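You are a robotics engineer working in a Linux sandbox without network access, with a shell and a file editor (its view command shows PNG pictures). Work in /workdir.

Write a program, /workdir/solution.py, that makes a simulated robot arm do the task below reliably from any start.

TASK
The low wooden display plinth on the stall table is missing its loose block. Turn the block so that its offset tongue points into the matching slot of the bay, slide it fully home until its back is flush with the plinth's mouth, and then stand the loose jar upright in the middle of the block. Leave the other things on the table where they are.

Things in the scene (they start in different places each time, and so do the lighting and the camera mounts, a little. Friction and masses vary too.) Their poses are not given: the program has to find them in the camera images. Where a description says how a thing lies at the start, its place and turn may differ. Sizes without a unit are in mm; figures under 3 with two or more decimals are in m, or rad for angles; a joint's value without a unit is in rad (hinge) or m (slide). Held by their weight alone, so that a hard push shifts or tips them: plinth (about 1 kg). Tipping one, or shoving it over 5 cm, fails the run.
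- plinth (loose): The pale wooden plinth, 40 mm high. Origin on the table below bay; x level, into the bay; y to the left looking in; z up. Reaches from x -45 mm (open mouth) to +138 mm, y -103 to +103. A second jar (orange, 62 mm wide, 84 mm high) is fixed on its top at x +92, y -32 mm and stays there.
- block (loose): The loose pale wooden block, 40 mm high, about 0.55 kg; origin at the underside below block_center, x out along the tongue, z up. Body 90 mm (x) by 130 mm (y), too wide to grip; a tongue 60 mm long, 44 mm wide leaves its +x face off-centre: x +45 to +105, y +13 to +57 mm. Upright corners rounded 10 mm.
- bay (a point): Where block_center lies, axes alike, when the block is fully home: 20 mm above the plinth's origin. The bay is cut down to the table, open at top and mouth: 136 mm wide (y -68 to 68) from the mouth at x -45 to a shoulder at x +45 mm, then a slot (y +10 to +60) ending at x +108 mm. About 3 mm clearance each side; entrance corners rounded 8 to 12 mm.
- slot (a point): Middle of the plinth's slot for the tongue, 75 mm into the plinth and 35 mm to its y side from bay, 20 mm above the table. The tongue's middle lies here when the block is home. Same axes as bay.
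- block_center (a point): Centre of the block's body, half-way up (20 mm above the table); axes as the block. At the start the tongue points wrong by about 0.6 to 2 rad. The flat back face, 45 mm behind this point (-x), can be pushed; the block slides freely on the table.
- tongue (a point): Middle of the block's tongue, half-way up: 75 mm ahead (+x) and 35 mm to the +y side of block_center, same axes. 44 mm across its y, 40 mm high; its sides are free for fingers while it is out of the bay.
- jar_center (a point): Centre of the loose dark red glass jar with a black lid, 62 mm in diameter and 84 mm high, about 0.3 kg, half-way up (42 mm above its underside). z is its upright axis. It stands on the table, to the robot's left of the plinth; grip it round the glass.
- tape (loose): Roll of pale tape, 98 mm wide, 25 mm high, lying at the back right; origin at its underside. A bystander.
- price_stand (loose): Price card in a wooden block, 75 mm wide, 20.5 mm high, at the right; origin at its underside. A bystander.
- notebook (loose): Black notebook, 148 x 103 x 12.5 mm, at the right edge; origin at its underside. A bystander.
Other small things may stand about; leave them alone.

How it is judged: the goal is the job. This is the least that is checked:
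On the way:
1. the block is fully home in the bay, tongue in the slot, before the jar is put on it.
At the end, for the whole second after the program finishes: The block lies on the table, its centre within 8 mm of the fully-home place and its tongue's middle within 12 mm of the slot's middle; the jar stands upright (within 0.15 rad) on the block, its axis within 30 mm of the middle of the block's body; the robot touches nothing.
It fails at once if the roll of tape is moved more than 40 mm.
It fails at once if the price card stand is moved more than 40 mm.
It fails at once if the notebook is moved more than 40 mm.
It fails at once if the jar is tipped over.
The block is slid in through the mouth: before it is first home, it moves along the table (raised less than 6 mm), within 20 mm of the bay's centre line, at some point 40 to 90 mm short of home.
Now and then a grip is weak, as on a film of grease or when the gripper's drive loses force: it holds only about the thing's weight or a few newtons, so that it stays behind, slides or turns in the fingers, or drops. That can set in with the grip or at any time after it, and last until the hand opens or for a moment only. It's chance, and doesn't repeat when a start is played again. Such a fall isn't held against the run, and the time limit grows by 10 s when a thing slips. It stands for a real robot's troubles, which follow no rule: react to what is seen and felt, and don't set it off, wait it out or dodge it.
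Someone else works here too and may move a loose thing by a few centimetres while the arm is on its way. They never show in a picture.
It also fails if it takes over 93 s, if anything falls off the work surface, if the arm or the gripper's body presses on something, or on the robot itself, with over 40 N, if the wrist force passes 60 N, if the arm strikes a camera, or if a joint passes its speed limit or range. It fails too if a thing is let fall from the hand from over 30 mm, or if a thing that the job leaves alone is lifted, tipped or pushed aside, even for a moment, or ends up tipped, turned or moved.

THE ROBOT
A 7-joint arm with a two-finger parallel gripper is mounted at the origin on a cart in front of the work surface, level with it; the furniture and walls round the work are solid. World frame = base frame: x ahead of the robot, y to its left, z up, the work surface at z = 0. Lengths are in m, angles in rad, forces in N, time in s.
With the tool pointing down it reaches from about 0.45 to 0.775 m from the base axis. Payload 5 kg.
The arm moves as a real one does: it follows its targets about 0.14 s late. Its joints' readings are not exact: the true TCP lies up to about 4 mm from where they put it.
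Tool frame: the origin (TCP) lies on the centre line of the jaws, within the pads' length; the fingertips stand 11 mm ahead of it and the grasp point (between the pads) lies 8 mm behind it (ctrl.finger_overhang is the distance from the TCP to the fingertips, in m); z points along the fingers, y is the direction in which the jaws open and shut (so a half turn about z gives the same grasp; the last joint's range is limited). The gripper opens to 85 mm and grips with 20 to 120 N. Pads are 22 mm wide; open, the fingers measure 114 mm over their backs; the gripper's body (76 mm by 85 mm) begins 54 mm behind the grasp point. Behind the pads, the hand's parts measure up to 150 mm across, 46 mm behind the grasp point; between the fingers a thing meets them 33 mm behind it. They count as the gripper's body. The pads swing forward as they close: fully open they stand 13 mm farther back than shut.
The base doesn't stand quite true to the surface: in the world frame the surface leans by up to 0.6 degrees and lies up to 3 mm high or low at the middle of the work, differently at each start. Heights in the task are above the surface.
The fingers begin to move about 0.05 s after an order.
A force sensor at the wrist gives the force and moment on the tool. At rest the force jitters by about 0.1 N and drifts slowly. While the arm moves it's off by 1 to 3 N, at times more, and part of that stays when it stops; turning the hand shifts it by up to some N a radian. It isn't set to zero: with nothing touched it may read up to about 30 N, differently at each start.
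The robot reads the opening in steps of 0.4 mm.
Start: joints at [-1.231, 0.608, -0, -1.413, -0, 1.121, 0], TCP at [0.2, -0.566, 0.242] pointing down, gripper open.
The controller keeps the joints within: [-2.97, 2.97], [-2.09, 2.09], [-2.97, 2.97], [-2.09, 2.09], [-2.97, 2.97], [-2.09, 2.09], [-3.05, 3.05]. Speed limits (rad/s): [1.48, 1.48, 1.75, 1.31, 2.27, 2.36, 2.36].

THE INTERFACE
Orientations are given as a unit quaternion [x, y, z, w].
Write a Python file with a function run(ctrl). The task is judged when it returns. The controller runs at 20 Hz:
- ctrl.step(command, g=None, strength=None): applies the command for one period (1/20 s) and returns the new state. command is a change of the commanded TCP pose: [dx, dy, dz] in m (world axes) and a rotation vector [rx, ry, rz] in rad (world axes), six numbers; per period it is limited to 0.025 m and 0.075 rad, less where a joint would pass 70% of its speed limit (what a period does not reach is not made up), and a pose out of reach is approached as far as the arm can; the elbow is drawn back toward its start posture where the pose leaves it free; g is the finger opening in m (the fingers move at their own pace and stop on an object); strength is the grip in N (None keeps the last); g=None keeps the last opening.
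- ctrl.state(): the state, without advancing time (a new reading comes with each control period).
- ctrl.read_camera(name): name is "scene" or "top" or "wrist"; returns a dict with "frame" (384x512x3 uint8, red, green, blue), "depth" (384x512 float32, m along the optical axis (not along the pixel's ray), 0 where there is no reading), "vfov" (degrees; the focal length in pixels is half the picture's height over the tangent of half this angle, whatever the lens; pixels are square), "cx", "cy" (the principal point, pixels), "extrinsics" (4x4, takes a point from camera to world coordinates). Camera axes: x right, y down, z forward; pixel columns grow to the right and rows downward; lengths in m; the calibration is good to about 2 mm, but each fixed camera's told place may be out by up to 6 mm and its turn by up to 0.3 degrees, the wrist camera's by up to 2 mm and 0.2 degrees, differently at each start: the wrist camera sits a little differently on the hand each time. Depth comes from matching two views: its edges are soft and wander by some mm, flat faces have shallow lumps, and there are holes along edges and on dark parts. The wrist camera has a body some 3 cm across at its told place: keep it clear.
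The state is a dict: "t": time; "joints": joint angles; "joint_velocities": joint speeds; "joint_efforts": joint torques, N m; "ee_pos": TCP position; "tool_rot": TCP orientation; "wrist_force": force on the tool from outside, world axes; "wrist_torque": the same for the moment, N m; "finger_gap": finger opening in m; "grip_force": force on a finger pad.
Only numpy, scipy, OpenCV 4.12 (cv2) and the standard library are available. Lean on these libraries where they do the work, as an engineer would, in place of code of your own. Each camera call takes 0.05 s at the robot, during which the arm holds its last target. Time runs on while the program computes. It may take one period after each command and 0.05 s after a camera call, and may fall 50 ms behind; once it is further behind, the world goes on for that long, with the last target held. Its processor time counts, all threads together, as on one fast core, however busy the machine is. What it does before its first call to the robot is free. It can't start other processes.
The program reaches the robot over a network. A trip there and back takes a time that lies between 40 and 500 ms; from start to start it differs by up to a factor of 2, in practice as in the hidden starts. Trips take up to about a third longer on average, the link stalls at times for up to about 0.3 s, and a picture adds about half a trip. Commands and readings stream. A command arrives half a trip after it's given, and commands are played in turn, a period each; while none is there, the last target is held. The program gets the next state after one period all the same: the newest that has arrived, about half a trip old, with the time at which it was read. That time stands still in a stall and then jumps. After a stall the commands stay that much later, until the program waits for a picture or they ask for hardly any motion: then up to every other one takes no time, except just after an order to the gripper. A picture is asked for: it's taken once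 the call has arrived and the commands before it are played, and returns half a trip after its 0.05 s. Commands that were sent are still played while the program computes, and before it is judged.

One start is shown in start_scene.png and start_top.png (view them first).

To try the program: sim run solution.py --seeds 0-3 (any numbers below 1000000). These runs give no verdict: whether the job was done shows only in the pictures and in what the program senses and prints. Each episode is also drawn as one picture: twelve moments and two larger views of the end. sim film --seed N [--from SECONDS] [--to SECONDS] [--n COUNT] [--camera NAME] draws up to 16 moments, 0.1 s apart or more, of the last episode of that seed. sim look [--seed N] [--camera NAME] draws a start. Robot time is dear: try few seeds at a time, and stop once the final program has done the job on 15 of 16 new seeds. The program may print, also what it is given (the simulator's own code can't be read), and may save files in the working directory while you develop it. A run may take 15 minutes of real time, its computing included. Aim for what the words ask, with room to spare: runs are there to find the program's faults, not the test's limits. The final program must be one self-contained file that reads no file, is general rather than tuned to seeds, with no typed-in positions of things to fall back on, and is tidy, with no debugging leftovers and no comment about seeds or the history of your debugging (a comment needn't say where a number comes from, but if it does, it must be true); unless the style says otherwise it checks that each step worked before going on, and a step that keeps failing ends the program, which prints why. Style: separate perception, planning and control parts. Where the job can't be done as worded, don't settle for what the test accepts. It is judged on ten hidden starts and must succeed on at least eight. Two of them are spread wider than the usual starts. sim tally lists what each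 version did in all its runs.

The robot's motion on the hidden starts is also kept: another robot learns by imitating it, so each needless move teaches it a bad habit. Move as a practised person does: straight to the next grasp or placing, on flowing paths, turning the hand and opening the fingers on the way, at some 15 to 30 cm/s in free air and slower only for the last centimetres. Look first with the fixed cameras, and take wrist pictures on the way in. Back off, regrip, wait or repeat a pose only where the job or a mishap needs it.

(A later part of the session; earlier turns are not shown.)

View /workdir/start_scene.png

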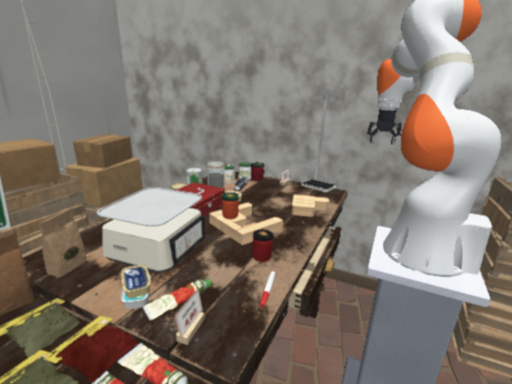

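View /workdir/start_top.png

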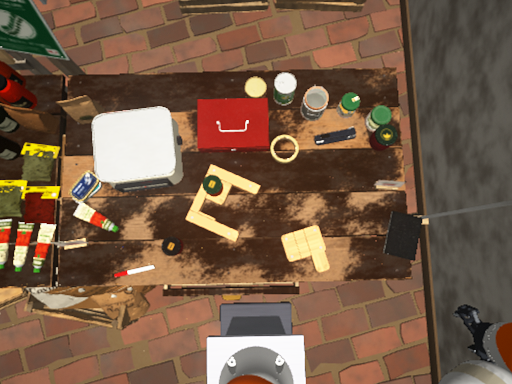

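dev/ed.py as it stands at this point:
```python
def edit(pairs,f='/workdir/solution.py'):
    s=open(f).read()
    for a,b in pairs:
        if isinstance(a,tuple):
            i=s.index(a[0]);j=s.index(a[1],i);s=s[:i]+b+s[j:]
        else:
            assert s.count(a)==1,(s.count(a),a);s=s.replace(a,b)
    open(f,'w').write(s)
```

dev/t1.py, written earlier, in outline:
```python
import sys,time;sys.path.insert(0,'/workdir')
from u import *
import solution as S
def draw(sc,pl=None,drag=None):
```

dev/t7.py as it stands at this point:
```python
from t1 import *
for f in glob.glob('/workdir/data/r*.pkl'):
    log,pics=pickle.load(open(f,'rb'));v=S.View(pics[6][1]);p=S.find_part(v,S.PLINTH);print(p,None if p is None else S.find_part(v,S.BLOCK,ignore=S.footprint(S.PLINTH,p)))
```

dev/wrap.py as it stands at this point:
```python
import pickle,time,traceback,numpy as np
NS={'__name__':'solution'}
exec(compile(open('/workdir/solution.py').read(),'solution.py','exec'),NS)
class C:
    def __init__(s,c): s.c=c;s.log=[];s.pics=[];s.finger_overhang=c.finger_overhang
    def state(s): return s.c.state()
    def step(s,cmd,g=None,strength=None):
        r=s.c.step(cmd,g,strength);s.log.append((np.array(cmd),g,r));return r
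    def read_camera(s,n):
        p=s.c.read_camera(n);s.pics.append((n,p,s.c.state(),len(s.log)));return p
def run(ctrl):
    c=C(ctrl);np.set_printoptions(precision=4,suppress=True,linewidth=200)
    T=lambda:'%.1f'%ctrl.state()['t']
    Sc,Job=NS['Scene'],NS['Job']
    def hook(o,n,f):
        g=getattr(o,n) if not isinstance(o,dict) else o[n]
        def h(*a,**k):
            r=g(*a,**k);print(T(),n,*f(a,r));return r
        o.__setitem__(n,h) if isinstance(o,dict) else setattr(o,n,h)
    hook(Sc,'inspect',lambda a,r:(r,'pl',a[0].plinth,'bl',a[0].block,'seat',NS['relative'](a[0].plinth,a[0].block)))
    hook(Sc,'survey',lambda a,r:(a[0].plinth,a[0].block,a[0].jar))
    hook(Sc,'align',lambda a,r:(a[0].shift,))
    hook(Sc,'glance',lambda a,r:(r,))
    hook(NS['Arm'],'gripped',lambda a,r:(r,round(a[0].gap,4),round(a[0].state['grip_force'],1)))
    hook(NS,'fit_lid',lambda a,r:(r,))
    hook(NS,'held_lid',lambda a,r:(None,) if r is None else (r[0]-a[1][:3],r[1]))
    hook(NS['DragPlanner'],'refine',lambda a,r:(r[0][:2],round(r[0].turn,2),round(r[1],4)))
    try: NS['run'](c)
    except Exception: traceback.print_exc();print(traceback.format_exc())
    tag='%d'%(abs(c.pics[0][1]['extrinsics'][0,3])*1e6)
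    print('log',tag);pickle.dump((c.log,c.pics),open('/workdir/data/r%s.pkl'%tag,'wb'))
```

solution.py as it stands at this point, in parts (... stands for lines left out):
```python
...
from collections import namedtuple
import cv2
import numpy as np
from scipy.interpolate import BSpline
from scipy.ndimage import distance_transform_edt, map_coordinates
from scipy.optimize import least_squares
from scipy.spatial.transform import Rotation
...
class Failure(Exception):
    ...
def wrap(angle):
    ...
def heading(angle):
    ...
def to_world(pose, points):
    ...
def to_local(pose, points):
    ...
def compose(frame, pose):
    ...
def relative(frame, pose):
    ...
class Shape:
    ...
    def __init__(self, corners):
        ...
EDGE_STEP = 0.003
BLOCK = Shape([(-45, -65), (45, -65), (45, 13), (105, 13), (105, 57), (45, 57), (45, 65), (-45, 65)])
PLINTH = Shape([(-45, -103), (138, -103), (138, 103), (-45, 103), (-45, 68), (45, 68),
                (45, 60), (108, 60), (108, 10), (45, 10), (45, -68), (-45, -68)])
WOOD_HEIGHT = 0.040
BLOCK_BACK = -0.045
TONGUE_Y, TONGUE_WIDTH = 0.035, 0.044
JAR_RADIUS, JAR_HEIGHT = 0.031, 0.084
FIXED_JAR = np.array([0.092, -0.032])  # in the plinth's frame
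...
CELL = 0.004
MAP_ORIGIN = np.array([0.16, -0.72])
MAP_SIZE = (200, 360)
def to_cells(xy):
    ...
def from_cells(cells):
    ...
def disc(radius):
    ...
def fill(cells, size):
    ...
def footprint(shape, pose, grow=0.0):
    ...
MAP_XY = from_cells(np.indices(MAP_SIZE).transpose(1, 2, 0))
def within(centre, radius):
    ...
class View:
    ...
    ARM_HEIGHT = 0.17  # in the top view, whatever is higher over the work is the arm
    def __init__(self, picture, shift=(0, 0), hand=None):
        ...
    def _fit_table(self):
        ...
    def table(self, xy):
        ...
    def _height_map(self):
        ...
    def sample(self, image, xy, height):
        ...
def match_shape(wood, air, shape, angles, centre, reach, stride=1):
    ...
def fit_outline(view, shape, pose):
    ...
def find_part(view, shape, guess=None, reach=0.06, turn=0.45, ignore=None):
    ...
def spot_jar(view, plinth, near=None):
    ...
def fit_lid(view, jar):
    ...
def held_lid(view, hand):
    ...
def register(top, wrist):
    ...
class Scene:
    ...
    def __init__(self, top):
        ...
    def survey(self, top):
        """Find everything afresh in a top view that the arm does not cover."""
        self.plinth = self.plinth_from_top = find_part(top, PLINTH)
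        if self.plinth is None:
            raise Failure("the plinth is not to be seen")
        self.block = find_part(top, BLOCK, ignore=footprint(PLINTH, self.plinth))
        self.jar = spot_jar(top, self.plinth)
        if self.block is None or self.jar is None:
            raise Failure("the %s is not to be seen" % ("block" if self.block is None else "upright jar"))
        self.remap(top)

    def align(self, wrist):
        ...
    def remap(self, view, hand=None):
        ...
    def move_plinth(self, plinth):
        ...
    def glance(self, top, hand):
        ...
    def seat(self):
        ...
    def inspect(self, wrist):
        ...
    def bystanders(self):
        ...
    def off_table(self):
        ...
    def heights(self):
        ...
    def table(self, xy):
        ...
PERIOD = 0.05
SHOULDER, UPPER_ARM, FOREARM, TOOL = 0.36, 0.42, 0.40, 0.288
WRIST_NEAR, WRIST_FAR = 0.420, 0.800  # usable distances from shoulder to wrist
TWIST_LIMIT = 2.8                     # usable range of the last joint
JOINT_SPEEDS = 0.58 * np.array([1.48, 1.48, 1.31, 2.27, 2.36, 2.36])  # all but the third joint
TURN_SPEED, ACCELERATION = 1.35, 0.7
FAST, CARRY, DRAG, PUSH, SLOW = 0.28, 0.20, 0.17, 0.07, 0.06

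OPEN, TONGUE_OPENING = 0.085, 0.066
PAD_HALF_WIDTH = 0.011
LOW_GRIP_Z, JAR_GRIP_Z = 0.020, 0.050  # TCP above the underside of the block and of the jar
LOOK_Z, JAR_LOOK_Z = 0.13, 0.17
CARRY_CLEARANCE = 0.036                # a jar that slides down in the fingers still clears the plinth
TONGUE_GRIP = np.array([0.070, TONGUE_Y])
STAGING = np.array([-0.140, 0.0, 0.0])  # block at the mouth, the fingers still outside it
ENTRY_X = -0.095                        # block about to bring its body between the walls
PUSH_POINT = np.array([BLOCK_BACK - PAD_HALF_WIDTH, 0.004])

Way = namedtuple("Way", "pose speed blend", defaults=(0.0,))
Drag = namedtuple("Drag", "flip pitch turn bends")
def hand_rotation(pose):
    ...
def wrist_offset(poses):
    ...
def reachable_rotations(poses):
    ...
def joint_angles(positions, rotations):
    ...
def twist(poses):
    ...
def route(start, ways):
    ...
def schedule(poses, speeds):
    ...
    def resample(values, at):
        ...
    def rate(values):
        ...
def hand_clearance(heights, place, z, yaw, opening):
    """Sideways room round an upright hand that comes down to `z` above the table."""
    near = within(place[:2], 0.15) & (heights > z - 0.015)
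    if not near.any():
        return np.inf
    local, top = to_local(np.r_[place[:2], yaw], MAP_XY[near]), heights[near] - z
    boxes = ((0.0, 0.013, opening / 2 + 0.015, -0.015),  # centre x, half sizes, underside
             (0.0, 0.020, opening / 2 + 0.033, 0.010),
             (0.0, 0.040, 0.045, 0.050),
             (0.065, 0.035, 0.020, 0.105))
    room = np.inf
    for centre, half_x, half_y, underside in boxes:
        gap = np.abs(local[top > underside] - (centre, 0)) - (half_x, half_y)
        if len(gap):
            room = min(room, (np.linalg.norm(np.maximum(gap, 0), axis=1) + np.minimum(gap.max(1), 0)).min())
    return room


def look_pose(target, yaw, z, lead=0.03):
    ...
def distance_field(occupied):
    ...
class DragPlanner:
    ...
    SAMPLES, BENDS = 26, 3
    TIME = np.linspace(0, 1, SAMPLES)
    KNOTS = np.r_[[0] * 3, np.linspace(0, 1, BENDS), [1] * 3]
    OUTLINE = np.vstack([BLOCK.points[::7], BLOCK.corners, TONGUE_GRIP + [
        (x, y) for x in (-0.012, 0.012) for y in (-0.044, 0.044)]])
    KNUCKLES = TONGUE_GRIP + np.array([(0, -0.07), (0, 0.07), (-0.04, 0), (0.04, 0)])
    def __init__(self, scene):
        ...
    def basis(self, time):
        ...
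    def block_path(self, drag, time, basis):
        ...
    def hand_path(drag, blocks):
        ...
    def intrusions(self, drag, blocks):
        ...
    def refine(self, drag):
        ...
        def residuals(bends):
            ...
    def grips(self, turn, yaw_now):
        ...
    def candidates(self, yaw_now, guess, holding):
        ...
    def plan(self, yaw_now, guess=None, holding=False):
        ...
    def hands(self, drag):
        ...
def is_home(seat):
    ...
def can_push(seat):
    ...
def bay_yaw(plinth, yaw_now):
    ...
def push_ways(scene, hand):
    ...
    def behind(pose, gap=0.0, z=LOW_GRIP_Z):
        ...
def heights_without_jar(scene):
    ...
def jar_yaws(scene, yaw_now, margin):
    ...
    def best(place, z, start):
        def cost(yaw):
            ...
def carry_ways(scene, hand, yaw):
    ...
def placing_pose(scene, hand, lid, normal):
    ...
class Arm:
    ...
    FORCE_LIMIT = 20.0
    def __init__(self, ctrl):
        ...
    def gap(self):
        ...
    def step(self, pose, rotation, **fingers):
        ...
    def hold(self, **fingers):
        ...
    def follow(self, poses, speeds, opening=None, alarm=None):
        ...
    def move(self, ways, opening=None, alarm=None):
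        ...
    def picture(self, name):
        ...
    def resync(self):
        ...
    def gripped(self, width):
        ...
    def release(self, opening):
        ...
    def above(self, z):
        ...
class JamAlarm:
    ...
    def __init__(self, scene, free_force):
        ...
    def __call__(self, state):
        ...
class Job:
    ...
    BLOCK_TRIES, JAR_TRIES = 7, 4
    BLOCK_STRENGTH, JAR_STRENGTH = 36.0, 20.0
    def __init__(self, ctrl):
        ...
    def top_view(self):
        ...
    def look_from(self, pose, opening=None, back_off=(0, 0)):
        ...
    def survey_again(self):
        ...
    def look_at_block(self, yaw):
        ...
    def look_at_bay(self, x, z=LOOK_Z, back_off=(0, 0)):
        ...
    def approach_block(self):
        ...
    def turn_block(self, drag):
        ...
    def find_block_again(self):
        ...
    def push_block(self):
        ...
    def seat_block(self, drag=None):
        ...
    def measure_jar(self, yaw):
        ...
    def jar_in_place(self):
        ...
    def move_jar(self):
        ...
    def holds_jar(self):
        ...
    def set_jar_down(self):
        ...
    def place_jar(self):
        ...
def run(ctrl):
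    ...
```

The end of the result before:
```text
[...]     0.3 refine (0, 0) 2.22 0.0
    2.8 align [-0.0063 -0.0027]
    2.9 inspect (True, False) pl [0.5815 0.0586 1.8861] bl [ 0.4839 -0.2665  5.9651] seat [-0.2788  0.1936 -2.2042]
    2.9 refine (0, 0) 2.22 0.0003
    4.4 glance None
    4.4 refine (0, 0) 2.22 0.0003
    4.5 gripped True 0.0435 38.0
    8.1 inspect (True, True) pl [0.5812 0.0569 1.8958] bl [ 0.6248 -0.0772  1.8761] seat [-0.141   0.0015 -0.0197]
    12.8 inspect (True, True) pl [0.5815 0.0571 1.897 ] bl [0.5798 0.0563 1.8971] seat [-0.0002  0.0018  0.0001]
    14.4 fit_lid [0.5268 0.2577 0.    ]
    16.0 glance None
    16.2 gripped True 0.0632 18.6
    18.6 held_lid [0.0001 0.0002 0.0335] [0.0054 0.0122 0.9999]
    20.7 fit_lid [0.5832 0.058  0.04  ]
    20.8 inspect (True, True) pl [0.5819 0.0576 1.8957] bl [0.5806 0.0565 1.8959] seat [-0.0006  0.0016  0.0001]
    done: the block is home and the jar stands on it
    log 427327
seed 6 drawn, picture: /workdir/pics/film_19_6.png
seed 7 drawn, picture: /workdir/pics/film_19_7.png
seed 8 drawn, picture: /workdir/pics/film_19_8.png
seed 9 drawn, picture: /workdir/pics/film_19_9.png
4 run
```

```bash
cd /workdir/dev; python3 - <<'E'
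from ed import edit
edit([
(('        """Find everything afresh in a top view that','        self.jar = spot_jar(top'),'''        """Find everything in a top view that the arm does not cover."""
        filled = None if self.block is None else footprint(BLOCK, self.block)
        self.plinth = self.plinth_from_top = find_part(top, PLINTH, self.plinth, 0.08, ignore=filled)
        if self.plinth is None:
            raise Failure("the plinth is not to be seen")
        self.block = find_part(top, BLOCK, ignore=footprint(PLINTH, self.plinth))
'''),
('LOOK_Z, JAR_LOOK_Z = 0.13, 0.17','LOOK_Z, JAR_LOOK_Z = 0.13, 0.18'),
('(0.065, 0.035, 0.020, 0.105)','(0.065, 0.035, 0.020, 0.095)'),
])
E
cat > t7.py <<'E'
from t1 import *
for f in glob.glob('/workdir/data/r*.pkl'):
    log,pics=pickle.load(open(f,'rb'));v=S.View(pics[0][1]);sc=S.Scene(v);sc.survey(v);sc.block=sc.plinth.copy()
    S.spot_jar,o=(lambda *a:np.zeros(3)),S.spot_jar
    sc.survey(S.View(pics[6][1]));S.spot_jar=o;print(sc.plinth,sc.seat())
E
python3 t7.py
python3 - <<'E'
s=open('wrap.py').read()
def mk(name,plan):
    open(name,'w').write(s.replace("        r=s.c.step(cmd,g,strength)","""        if g==0.0: s.grip=getattr(s,'grip',0)+1;s.n=0
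        s.n=getattr(s,'n',0)+1
        ev=%r.get(getattr(s,'grip',0))
        if ev and g is None:
            if s.n==ev[0]: g=.085;print('INJECT open')
            if s.n==ev[0]+ev[1]: g=1e-6
        r=s.c.step(cmd,g,strength)"""%plan))
mk('inj1.py',{1:(22,3),3:(12,8)})
mk('inj2.py',{1:(38,2),3:(44,5)})
E
cd ..; sim run dev/inj1.py --seeds 10-11;  sim run dev/inj2.py --seeds 12
```

```text
[0.5302 0.0282 1.2732] [-0.0013  0.0023  0.0159]
[0.466  0.0722 1.2938] [-0.0005  0.002   0.0122]
[0.5871 0.0811 1.2962] [-0.0002  0.0024  0.0088]
[0.4888 0.0575 2.0278] [-0.0016  0.0004  0.0123]
[0.5396 0.1528 2.0932] [-0.0012 -0.0001  0.0175]
[0.5487 0.1219 1.7792] [-0.0013 -0.0007  0.0014]
[0.5878 0.0617 1.8872] [-0.0013  0.002   0.005 ]
[ 0.574  -0.0094  1.1965] [-0.001  -0.0004 -0.0004]
[0.4582 0.0176 1.5648] [-0.0006  0.0016  0.0099]
[0.6037 0.0329 1.4937] [-0.0009 -0.0009 -0.0032]
seed 10: ran (41.71 s, 0.36 s of it while the program computed)
  peaks (forces smoothed over 0.04 s; joint_speed as a share of its limit): {'wrist_N': 25.41, 'joint_speed': 0.57}
  printed:
    0.3 survey [0.4742 0.0175 1.7507] [ 0.5782 -0.1854  6.0216] [0.568 0.36  0.   ]
    0.3 refine (0, 0) 2.01 0.0
    3.2 align [-0.0008 -0.0027]
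    3.3 inspect (True, False) pl [0.4734 0.0148 1.7507] bl [ 0.5773 -0.1876  6.032 ] seat [-0.2177 -0.066  -2.0019]
    3.3 refine (0, 0) 2.01 0.0
    5.1 glance None
    5.1 refine (0, 0) 2.01 0.0
    5.2 gripped True 0.0435 37.1
    INJECT open
    the block slipped in the fingers
    8.4 inspect (True, False) pl [0.4734 0.0148 1.7507] bl [ 0.5131 -0.1662  1.2782] seat [-0.1852 -0.0066 -0.4724]
    8.5 refine (0, 0) 0.47 0.0
    10.3 glance None
    10.3 refine (0, 0) 0.47 0.0
    10.4 gripped True 0.0435 34.2
    12.7 inspect (True, True) pl [0.4711 0.0121 1.7628] bl [ 0.4982 -0.1241  1.7517] seat [-0.1389 -0.0006 -0.0111]
    17.4 inspect (True, True) pl [0.4718 0.0124 1.7631] bl [0.4705 0.0106 1.7631] seat [-0.0015  0.0016 -0.    ]
    19.6 fit_lid [0.5678 0.3599 0.    ]
    21.2 glance None
    21.3 gripped True 0.0624 19.3
    INJECT open
    the jar slipped from the fingers
    lost sight of a thing; looking with the top camera
    28.7 survey [0.4734 0.0152 1.7526] [0.4747 0.0133 1.7476] [0.556 0.372 0.   ]
    33.1 fit_lid [0.5539 0.3737 0.    ]
    34.7 glance None
    34.8 gripped True 0.0616 19.6
    38.0 held_lid [-0.      0.0005  0.0328] [-0.0016  0.026   0.9997]
    40.2 fit_lid [0.4734 0.0089 0.04  ]
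    40.3 inspect (True, True) pl [0.4734 0.0119 1.7641] bl [0.4722 0.0098 1.7622] seat [-0.0018  0.0016 -0.0019]
    done: the block is home and the jar stands on it
    log 444588
seed 11: ran (42.02 s, 0.7 s of it while the program computed)
  peaks (forces smoothed over 0.04 s; joint_speed as a share of its limit): {'wrist_N': 22.85, 'joint_speed': 0.64}
  printed:
    0.3 survey [0.436  0.0127 1.2875] [ 0.4379 -0.1557  4.3521] [0.476 0.348 0.   ]
    0.3 refine (1, 0.24) -3.06 0.0261
    0.4 refine (1, 0.24) -3.06 0.0261
    0.4 refine (1, 0.24) -3.06 0.0261
    0.4 refine (1, 0.24) -3.06 0.0261
    0.4 refine (1, 0.12) -3.06 0.0474
    0.5 refine (1, 0.12) -3.06 0.0474
    0.5 refine (1, 0.12) -3.06 0.0474
    0.6 refine (1, 0.12) -3.06 0.0474
    0.6 refine (0, 0.35) 3.22 0.0015
    3.1 align [0.0083 0.0027]
    3.2 inspect (True, False) pl [0.4442 0.0155 1.2875] bl [ 0.4455 -0.1544  4.3519] seat [-0.1628 -0.0487  3.0643]
    3.2 refine (0, 0.35) 3.22 0.0008
    5.0 glance None
    5.1 refine (0, 0.35) 3.22 0.0007
    5.1 gripped True 0.0435 35.3
    INJECT open
    the block slipped in the fingers
    8.3 inspect (True, False) pl [0.4442 0.0155 1.2875] bl [ 0.3888 -0.1425 -0.6218] seat [-0.1672  0.009  -1.9093]
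    8.3 refine (0, 0.35) 1.91 0.0
    10.2 glance None
    10.2 refine (0, 0.35) 1.91 0.0
    10.3 gripped True 0.0435 36.1
    13.8 inspect (True, True) pl [0.4425 0.0111 1.2943] bl [ 0.4054 -0.119   1.2603] seat [-0.1354  0.0002 -0.034 ]
    18.3 inspect (True, True) pl [0.4428 0.0114 1.2947] bl [0.4409 0.01   1.2943] seat [-0.0018  0.0014 -0.0004]
    20.5 fit_lid [0.4834 0.3503 0.    ]
    22.2 glance None
    22.3 gripped True 0.0632 19.0
    INJECT open
    the jar slipped from the fingers
    lost sight of a thing; looking with the top camera
    29.6 survey [0.4444 0.016  1.2896] [0.4436 0.0131 1.2799] [0.48 0.36 0.  ]
    33.7 fit_lid [0.4813 0.3611 0.    ]
    35.3 glance None
    35.4 gripped True 0.0624 19.0
    38.3 held_lid [0.0005 0.0004 0.0325] [0.0259 0.0199 0.9995]
    40.6 fit_lid [0.4433 0.0068 0.04  ]
    40.6 inspect (True, True) pl [0.4434 0.0105 1.2946] bl [0.4416 0.0088 1.2936] seat [-0.0022  0.0013 -0.001 ]
    done: the block is home and the jar stands on it
    log 418230
seed 10 drawn, picture: /workdir/pics/film_21_10.png
seed 11 drawn, picture: /workdir/pics/film_21_11.png
2 run
seed 12: stopped at 22.47 s: the force at the wrist passed 60 N (22.47 s, 0.32 s of it while the program computed)
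  peaks (forces smoothed over 0.04 s; joint_speed as a share of its limit): {'wrist_N': 60.14, 'joint_speed': 0.51}
  printed:
    0.3 survey [0.5521 0.1132 1.7717] [ 0.4392 -0.1455  3.9912] [0.548 0.396 0.   ]
    0.3 refine (1, 0) -2.22 0.0021
    2.6 align [-0.0008 -0.0053]
    2.6 inspect (True, False) pl [0.5514 0.1079 1.7717] bl [ 0.438  -0.1507  3.9986] seat [-0.2308  0.1627  2.2269]
    2.6 refine (1, 0) -2.22 0.002
    4.2 glance None
    4.2 refine (1, 0) -2.22 0.0021
    4.3 gripped True 0.0435 34.1
    INJECT open
    the block slipped in the fingers
    7.6 inspect (True, True) pl [0.5516 0.1085 1.7849] bl [ 0.5894 -0.0596 -4.2083] seat [-0.1723 -0.0012  0.29  ]
    7.7 refine (1, 0) -0.29 0.0002
    9.1 glance None
    9.1 refine (1, 0) -0.29 0.0002
    9.2 gripped True 0.0435 35.3
    11.2 inspect (True, True) pl [0.5527 0.1083 1.7849] bl [ 0.5826 -0.0292 -4.4893] seat [-0.1407  0.      0.0089]
    16.1 inspect (True, True) pl [0.5531 0.1094 1.7861] bl [0.5518 0.1083 1.7845] seat [-0.0007  0.0015 -0.0016]
    18.0 fit_lid [0.552  0.3926 0.    ]
    19.6 glance None
    19.7 gripped True 0.0628 20.1
    INJECT open
    22.4 held_lid [ 0.0002  0.     -0.0015] [-0.0158 -0.0001  0.9999]
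seed 12 drawn, picture: /workdir/pics/film_22_12.png
1 run
```

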